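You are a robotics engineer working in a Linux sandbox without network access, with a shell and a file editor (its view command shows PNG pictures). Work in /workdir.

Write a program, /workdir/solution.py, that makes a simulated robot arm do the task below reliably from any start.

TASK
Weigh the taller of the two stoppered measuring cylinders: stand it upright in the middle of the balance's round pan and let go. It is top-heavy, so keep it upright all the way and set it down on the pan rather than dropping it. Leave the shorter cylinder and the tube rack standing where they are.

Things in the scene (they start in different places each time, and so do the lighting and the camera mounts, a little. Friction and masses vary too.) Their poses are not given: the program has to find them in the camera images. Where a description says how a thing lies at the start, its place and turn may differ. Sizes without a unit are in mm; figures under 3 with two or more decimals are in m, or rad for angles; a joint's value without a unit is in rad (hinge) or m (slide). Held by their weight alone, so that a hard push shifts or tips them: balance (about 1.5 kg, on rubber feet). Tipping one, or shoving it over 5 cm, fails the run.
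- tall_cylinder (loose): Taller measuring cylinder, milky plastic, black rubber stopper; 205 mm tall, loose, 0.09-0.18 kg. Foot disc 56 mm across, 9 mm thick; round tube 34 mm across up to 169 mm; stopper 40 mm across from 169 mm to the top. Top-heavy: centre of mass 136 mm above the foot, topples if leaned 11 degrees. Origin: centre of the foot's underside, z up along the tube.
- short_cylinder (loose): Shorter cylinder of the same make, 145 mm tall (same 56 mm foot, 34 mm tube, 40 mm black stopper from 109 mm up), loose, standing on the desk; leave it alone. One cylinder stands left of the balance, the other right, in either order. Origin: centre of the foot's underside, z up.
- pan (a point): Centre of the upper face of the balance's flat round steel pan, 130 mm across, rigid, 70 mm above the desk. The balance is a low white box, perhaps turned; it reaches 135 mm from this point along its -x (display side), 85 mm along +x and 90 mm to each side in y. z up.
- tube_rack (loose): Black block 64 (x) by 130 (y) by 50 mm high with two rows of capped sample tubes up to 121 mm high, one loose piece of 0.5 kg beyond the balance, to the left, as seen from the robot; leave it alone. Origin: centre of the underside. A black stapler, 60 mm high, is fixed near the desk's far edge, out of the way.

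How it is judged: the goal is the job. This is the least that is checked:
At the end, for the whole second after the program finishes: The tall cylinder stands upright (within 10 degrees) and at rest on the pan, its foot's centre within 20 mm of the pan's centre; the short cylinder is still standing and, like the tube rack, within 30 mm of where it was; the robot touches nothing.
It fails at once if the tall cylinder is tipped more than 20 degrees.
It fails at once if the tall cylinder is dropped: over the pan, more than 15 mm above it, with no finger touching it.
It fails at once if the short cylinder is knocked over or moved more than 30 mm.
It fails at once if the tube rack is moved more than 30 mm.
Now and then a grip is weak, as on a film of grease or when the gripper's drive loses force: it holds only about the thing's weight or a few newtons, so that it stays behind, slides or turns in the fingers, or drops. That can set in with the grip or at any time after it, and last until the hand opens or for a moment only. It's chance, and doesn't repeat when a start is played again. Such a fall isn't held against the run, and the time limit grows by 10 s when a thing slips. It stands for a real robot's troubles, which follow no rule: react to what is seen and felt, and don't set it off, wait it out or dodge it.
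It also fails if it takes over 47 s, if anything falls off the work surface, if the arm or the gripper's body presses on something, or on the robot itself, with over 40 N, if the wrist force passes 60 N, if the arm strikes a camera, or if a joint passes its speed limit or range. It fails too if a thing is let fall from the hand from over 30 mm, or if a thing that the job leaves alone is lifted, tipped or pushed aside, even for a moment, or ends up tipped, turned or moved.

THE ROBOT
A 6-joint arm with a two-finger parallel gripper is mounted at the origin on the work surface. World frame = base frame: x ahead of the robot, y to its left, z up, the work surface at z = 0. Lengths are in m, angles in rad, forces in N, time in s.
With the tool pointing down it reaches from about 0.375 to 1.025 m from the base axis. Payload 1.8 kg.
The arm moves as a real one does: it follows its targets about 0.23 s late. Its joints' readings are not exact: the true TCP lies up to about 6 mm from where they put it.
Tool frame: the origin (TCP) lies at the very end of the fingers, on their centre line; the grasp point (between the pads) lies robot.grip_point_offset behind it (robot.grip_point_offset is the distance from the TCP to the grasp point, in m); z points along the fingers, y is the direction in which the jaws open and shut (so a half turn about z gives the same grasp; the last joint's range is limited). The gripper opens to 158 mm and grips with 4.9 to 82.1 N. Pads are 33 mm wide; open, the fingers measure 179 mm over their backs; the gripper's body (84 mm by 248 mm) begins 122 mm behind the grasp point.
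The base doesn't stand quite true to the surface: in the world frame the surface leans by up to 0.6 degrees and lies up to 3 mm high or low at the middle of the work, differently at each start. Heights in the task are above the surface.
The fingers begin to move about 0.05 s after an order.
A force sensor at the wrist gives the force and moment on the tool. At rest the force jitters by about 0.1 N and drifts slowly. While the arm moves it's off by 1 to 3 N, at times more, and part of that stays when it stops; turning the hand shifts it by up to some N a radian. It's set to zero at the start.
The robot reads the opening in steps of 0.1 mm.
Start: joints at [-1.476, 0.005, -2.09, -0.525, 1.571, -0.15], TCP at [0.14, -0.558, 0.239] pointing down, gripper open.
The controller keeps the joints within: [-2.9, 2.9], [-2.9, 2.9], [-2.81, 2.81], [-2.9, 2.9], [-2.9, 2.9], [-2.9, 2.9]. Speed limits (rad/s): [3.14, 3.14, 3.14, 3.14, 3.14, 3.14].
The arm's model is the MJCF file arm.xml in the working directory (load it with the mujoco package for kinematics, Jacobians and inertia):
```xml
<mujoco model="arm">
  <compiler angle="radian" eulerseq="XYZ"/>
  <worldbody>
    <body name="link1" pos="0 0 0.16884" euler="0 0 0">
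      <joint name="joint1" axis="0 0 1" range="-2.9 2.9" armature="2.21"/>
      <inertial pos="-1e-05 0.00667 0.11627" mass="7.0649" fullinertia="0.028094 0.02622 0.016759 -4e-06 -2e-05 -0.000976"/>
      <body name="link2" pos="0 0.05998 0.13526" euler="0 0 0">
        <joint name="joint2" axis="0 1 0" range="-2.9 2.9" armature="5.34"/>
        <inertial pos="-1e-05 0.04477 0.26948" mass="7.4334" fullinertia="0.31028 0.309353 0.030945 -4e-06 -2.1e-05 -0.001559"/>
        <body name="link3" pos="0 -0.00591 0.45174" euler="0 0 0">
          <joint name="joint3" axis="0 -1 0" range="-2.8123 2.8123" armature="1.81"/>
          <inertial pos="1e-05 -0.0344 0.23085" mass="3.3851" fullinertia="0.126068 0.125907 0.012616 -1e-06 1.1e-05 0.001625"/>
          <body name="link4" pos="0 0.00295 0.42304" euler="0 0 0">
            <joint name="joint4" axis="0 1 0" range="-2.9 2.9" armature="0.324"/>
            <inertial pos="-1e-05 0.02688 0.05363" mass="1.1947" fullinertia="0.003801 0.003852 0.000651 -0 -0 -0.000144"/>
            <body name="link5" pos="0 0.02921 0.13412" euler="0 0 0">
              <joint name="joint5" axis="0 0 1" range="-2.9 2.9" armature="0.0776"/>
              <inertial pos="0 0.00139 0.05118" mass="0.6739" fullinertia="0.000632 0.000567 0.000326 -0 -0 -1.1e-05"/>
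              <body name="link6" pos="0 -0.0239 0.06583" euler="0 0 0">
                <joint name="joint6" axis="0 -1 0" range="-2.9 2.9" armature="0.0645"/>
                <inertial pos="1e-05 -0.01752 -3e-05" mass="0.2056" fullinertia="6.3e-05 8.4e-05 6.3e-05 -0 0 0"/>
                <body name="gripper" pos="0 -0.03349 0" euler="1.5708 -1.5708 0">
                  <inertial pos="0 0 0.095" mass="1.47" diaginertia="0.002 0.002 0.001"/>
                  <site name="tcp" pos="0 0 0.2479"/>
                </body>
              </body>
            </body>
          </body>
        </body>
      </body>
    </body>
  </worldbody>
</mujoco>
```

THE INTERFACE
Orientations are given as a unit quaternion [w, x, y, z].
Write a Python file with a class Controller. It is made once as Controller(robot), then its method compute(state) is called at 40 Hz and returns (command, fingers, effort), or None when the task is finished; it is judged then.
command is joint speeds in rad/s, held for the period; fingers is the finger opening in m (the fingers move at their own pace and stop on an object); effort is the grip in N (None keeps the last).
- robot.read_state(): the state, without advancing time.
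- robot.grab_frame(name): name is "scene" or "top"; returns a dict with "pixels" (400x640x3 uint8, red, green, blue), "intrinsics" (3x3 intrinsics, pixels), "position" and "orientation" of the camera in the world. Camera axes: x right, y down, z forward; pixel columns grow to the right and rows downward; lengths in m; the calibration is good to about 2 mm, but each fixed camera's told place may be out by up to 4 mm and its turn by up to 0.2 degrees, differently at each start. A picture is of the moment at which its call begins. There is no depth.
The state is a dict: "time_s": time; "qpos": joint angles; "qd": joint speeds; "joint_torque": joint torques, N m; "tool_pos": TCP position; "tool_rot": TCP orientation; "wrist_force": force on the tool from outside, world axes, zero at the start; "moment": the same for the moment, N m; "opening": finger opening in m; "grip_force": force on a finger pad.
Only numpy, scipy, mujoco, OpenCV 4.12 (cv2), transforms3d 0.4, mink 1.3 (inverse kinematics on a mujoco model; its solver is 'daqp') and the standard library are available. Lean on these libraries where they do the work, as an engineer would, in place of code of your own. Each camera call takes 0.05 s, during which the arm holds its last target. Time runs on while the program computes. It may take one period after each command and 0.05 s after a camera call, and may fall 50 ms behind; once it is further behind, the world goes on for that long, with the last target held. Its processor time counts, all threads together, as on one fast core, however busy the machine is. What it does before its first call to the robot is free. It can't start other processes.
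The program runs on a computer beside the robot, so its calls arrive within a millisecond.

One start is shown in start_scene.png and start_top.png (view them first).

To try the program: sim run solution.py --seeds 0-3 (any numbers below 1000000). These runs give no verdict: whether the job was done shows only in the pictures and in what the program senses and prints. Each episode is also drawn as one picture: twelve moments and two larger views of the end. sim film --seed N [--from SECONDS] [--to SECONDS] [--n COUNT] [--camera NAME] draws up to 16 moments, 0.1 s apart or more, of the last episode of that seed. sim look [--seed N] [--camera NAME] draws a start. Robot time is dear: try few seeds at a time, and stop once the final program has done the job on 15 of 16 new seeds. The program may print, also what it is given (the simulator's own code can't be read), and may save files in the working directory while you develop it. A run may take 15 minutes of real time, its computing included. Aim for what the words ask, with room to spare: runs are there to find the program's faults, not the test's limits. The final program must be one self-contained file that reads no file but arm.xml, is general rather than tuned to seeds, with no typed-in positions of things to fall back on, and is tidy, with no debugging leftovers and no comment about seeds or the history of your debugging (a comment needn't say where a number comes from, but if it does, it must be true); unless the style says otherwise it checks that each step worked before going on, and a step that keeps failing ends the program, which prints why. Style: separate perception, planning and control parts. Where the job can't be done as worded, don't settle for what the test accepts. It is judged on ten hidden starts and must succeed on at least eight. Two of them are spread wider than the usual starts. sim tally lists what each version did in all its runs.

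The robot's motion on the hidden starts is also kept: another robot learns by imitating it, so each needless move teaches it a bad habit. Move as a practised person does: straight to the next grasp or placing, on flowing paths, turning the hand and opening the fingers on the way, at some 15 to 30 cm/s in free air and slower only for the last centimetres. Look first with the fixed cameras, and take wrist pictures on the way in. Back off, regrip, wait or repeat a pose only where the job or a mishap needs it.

View /workdir/start_scene.png

View /workdir/start_top.png

```bash
cd /workdir; ls -la; cat arm.xml; sim --help; sim run --help; sim look --help; sim film --help; nproc; python -V
```

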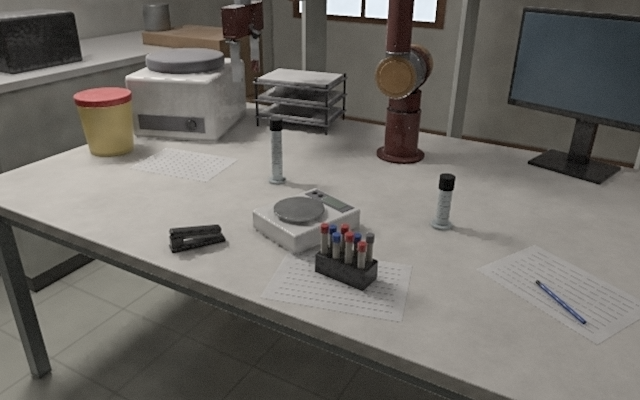

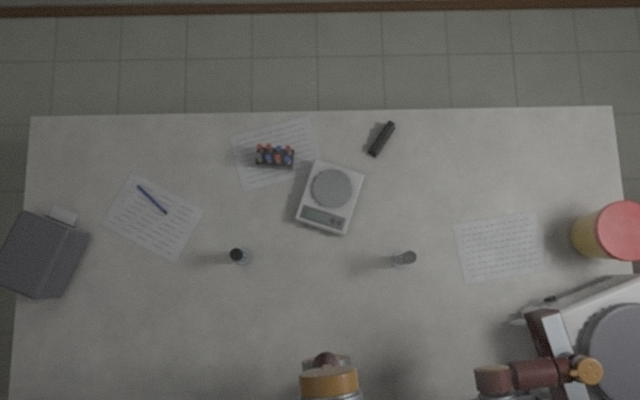

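```text
total 636
drwxr-xr-x  3 agent agent   4096 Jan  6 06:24 .
drwxr-xr-x 23 root  root    4096 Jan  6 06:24 ..
-rw-r--r--  1 agent agent   2087 Jan  1  1970 arm.xml
drwxr-xr-x  2 agent agent   4096 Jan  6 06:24 pics
-rw-r--r--  1 agent agent 325943 Jan  1  1970 start_scene.png
-rw-r--r--  1 agent agent 304330 Jan  1  1970 start_top.png
<mujoco model="arm">
  <compiler angle="radian" eulerseq="XYZ"/>
  <worldbody>
    <body name="link1" pos="0 0 0.16884" euler="0 0 0">
      <joint name="joint1" axis="0 0 1" range="-2.9 2.9" armature="2.21"/>
      <inertial pos="-1e-05 0.00667 0.11627" mass="7.0649" fullinertia="0.028094 0.02622 0.016759 -4e-06 -2e-05 -0.000976"/>
      <body name="link2" pos="0 0.05998 0.13526" euler="0 0 0">
        <joint name="joint2" axis="0 1 0" range="-2.9 2.9" armature="5.34"/>
        <inertial pos="-1e-05 0.04477 0.26948" mass="7.4334" fullinertia="0.31028 0.309353 0.030945 -4e-06 -2.1e-05 -0.001559"/>
        <body name="link3" pos="0 -0.00591 0.45174" euler="0 0 0">
          <joint name="joint3" axis="0 -1 0" range="-2.8123 2.8123" armature="1.81"/>
          <inertial pos="1e-05 -0.0344 0.23085" mass="3.3851" fullinertia="0.126068 0.125907 0.012616 -1e-06 1.1e-05 0.001625"/>
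          <body name="link4" pos="0 0.00295 0.42304" euler="0 0 0">
            <joint name="joint4" axis="0 1 0" range="-2.9 2.9" armature="0.324"/>
            <inertial pos="-1e-05 0.02688 0.05363" mass="1.1947" fullinertia="0.003801 0.003852 0.000651 -0 -0 -0.000144"/>
            <body name="link5" pos="0 0.02921 0.13412" euler="0 0 0">
              <joint name="joint5" axis="0 0 1" range="-2.9 2.9" armature="0.0776"/>
              <inertial pos="0 0.00139 0.05118" mass="0.6739" fullinertia="0.000632 0.000567 0.000326 -0 -0 -1.1e-05"/>
              <body name="link6" pos="0 -0.0239 0.06583" euler="0 0 0">
                <joint name="joint6" axis="0 -1 0" range="-2.9 2.9" armature="0.0645"/>
                <inertial pos="1e-05 -0.01752 -3e-05" mass="0.2056" fullinertia="6.3e-05 8.4e-05 6.3e-05 -0 0 0"/>
                <body name="gripper" pos="0 -0.03349 0" euler="1.5708 -1.5708 0">
                  <inertial pos="0 0 0.095" mass="1.47" diaginertia="0.002 0.002 0.001"/>
                  <site name="tcp" pos="0 0 0.2479"/>
                </body>
              </body>
            </body>
          </body>
        </body>
      </body>
    </body>
  </worldbody>
</mujoco>usage: sim [-h] {run,look,film,tally} ...

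positional arguments:
  {run,look,film,tally}

options:
  -h, --help            show this help message and exit
usage: sim run [-h] [--seeds SEEDS] [--film] program

positional arguments:
  program

options:
  -h, --help     show this help message and exit
  --seeds SEEDS
  --film
usage: sim look [-h] [--seed SEED] [--camera CAMERA]

options:
  -h, --help       show this help message and exit
  --seed SEED
  --camera CAMERA
usage: sim film [-h] [--seed SEED] [--from START] [--to STOP] [--n N]
                [--camera CAMERA]

options:
  -h, --help       show this help message and exit
  --seed SEED
  --from START
  --to STOP
  --n N
  --camera CAMERA
4
Python 3.13.15
```

```bash
cd /workdir; sim look --seed 1; sim look --seed 1 --camera top; ls -la pics; sim tally
```

```text
picture: /workdir/pics/look_1.png
picture: /workdir/pics/look_2.png
total 620
drwxr-xr-x 2 agent agent   4096 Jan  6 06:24 .
drwxr-xr-x 3 agent agent   4096 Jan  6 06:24 ..
-rw-r--r-- 1 agent agent 322125 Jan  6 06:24 look_1.png
-rw-r--r-- 1 agent agent 302006 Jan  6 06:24 look_2.png
no runs yet
```

```bash
cd /workdir; mkdir -p looks; for s in $(seq 0 23); do for c in scene top; do p=$(sim look --seed $s --camera $c | awk '{print $2}'); mv $p looks/${c}_$s.png; done; done; python -c "
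import cv2,numpy as np
for c in ['scene','top']:
  for k in range(2):
    ims=[cv2.imread(f'looks/{c}_{s}.png') for s in range(k*12,k*12+12)]
    cv2.imwrite(f'm_{c}{k}.png',np.vstack([np.hstack(ims[i*3:i*3+3]) for i in range(4)]))
print(ims[0].shape)
"
```

```text
(400, 640, 3)
```

View /workdir/m_scene0.png

View /workdir/m_top0.png

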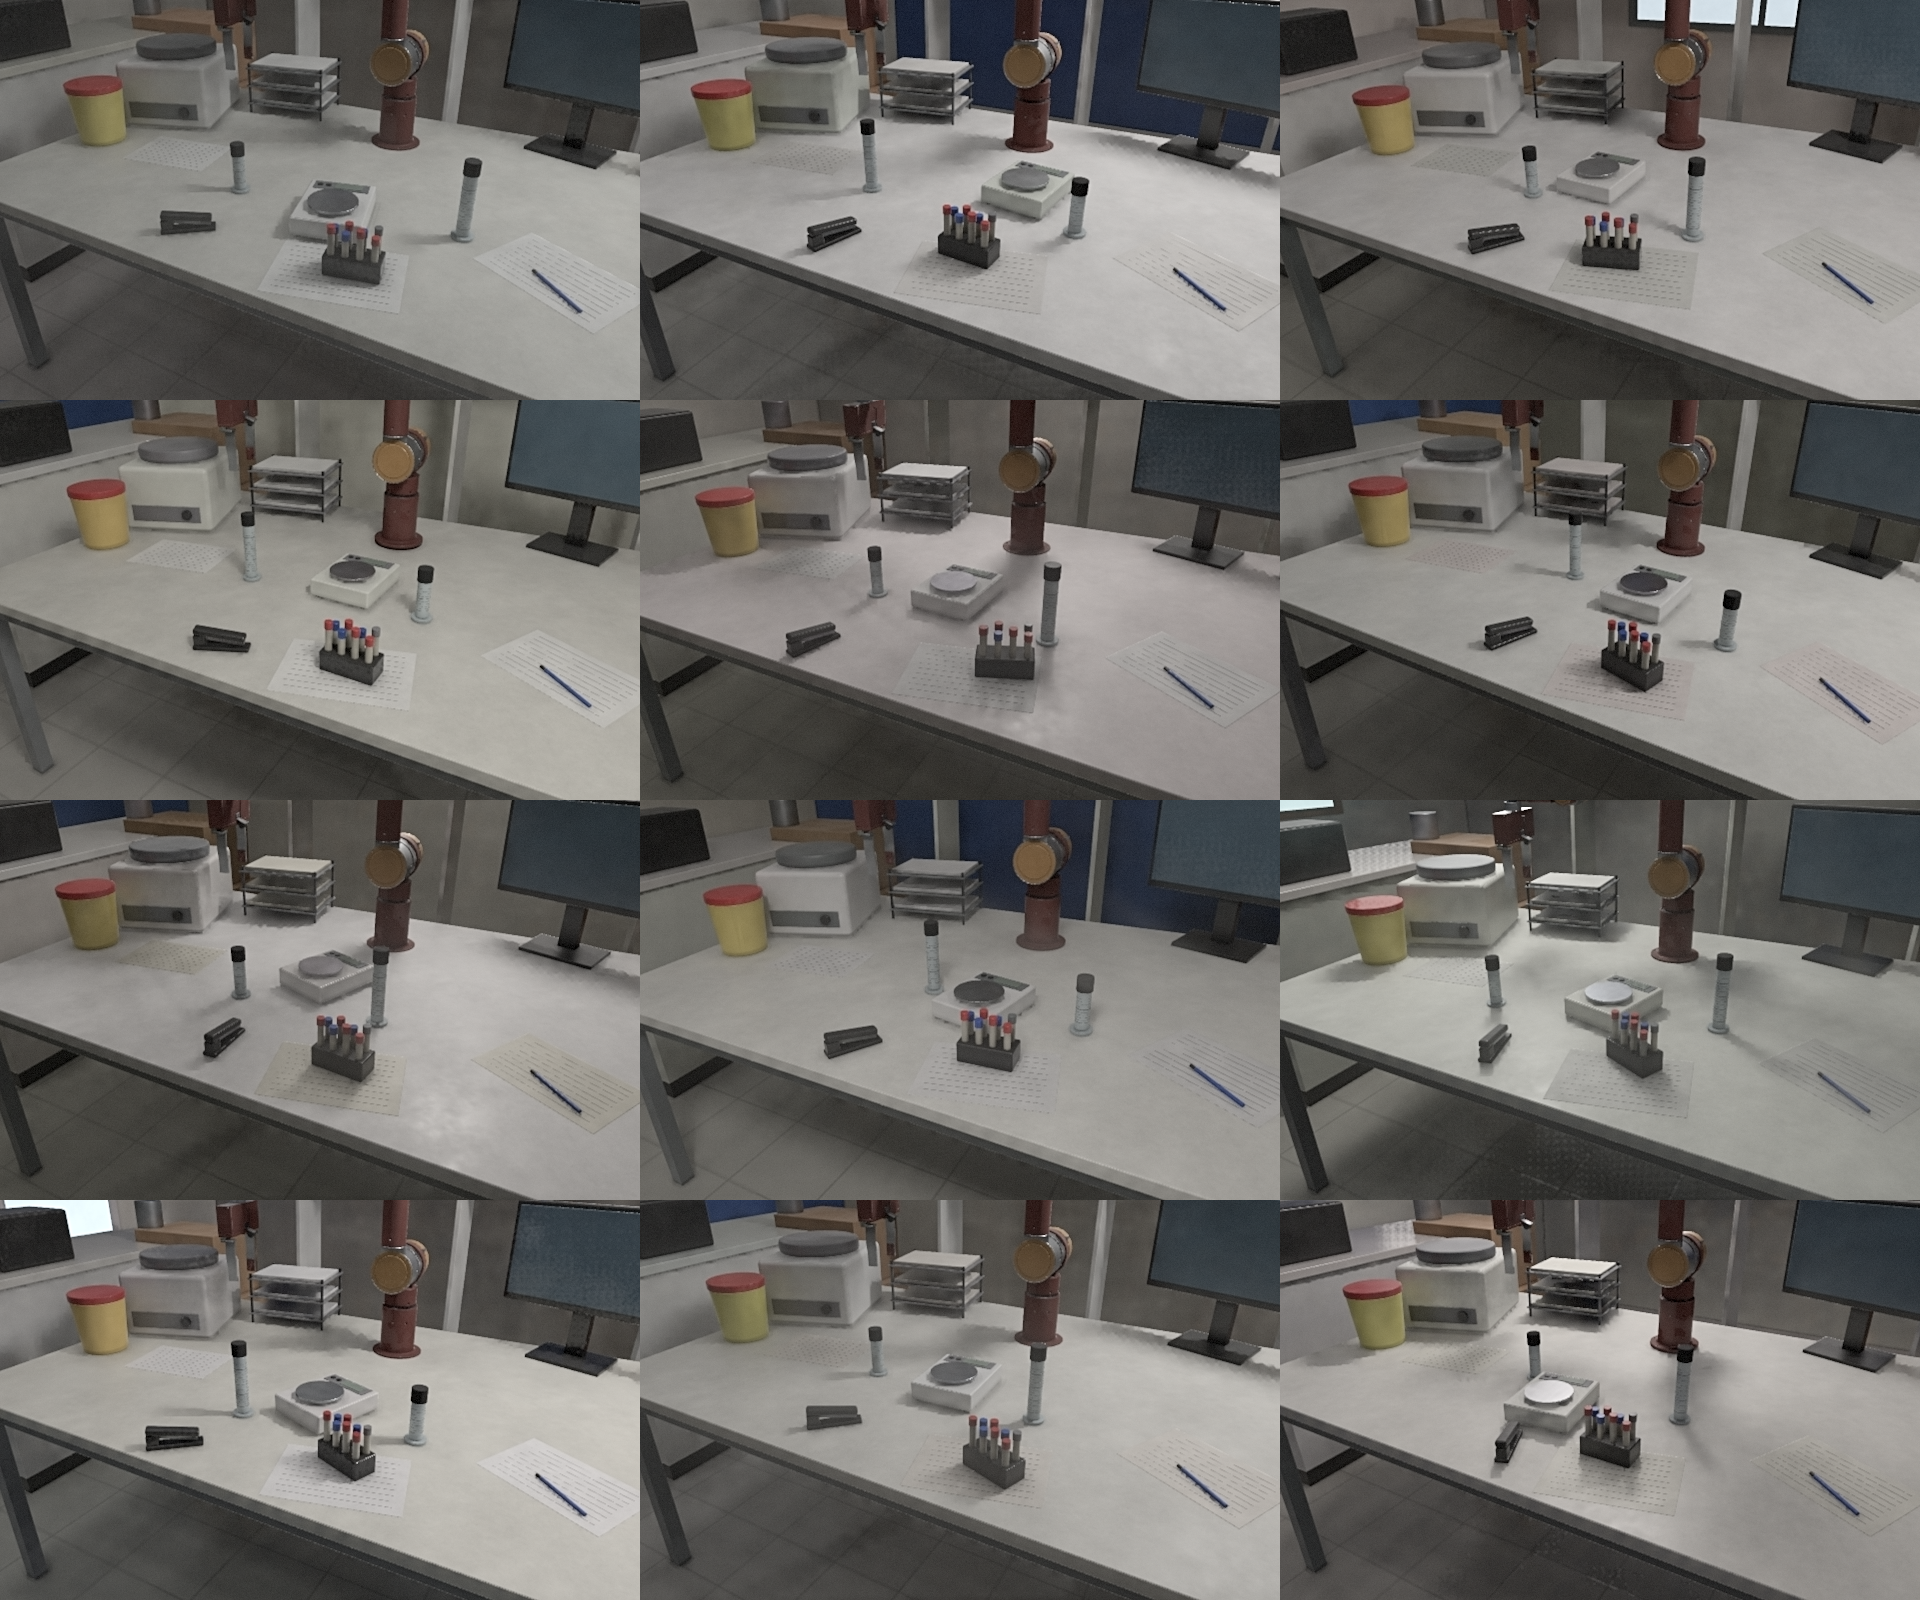

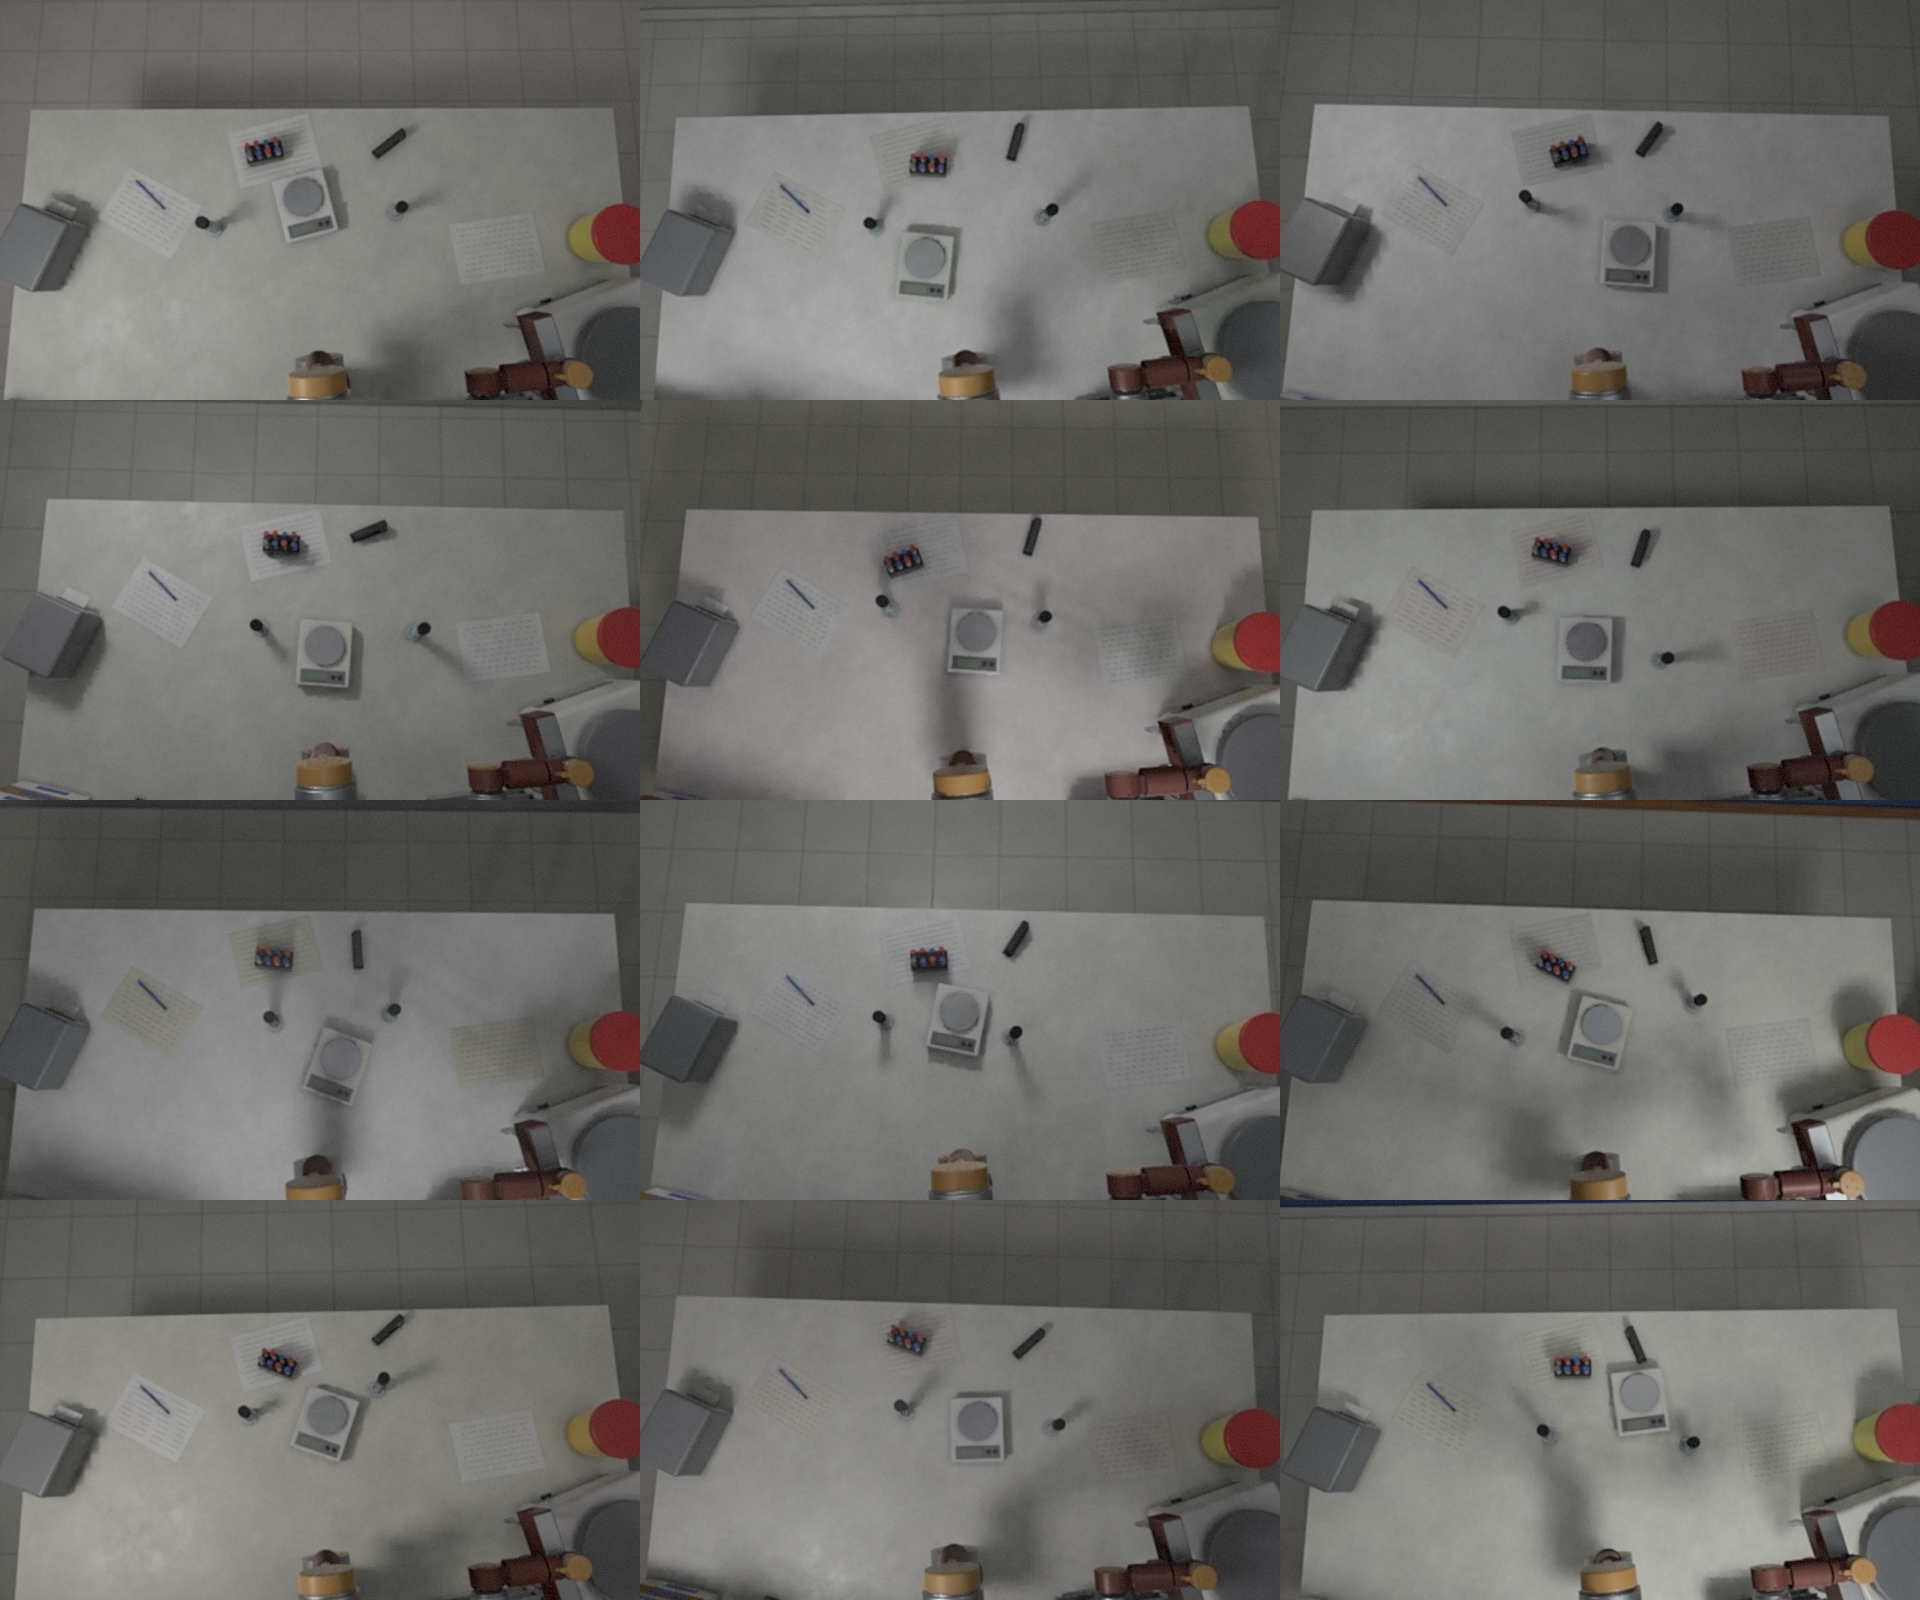

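```bash
cd /workdir; mkdir -p data; cat > cap.py <<'E'
import numpy as np, pickle, os
class Controller:
    def __init__(s, robot):
        s.r=robot
    def compute(s, st):
        d={n:s.r.grab_frame(n) for n in ('scene','top')}
        d['state']=st
        k=len([f for f in os.listdir('data') if f.startswith('cap')])
        pickle.dump(d,open(f'data/cap{k:02d}.pkl','wb'))
        if k==0:
            print(st, s.r.grip_point_offset)
            for n in ('scene','top'): print({a:b for a,b in d[n].items() if a!='pixels'})
        return None
E
time sim run cap.py --seeds 0-0; ls data pics
```

View /workdir/m_scene1.png

```text
seed 0: ran (1.4 s)
  peaks (forces smoothed over 0.04 s; joint_speed as a share of its limit): {'wrist_N': 0.26, 'joint_speed': 0.0}
  printed:
    {'time_s': 0.0, 'qpos': array([-1.47539611,  0.01048061, -2.09055127, -0.51835881,  1.57094888,
           -0.15051012]), 'qd': array([-0.00246039, -0.00042447,  0.00098753,  0.00014733, -0.00673333,
           -0.00011929]), 'joint_torque': array([-6.21938223e-02, -2.47077043e+01,  3.09016490e+01, -5.48616060e+00,
           -1.05806366e-02,  2.44667123e-03]), 'tool_pos': array([ 0.13979854, -0.55520408,  0.23422523]), 'tool_rot': array([-0.00436556,  0.78847785, -0.61503448, -0.00402635]), 'wrist_force': array([0., 0., 0.]), 'moment': array([-5.07420205e-05, -7.13956440e-04,  4.31879676e-04]), 'grip_force': 0.0, 'opening': 0.15785000000000002} 0.0115
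    {'intrinsics': array([[518.0933125 ,   0.        , 317.14356559],
           [  0.        , 518.0933125 , 197.91134545],
           [  0.        ,   0.        ,   1.        ]]), 'position': array([1.64025866, 0.57206347, 0.68362464]), 'orientation': array([-0.2685612 ,  0.4352357 ,  0.73735102, -0.44131423])}
    {'intrinsics': array([[497.69999385,   0.        , 321.99088455],
           [  0.        , 497.69999385, 197.96841412],
           [  0.        ,   0.        ,   1.        ]]), 'position': array([ 0.35097505, -0.00315152,  1.72021695]), 'orientation': array([ 0.05835642, -0.70260162,  0.70702618, -0.05531254])}
1 run
data:
cap00.pkl

pics:
look_1.png
look_2.png

real	0m3.900s
user	0m0.053s
sys	0m0.019s
```

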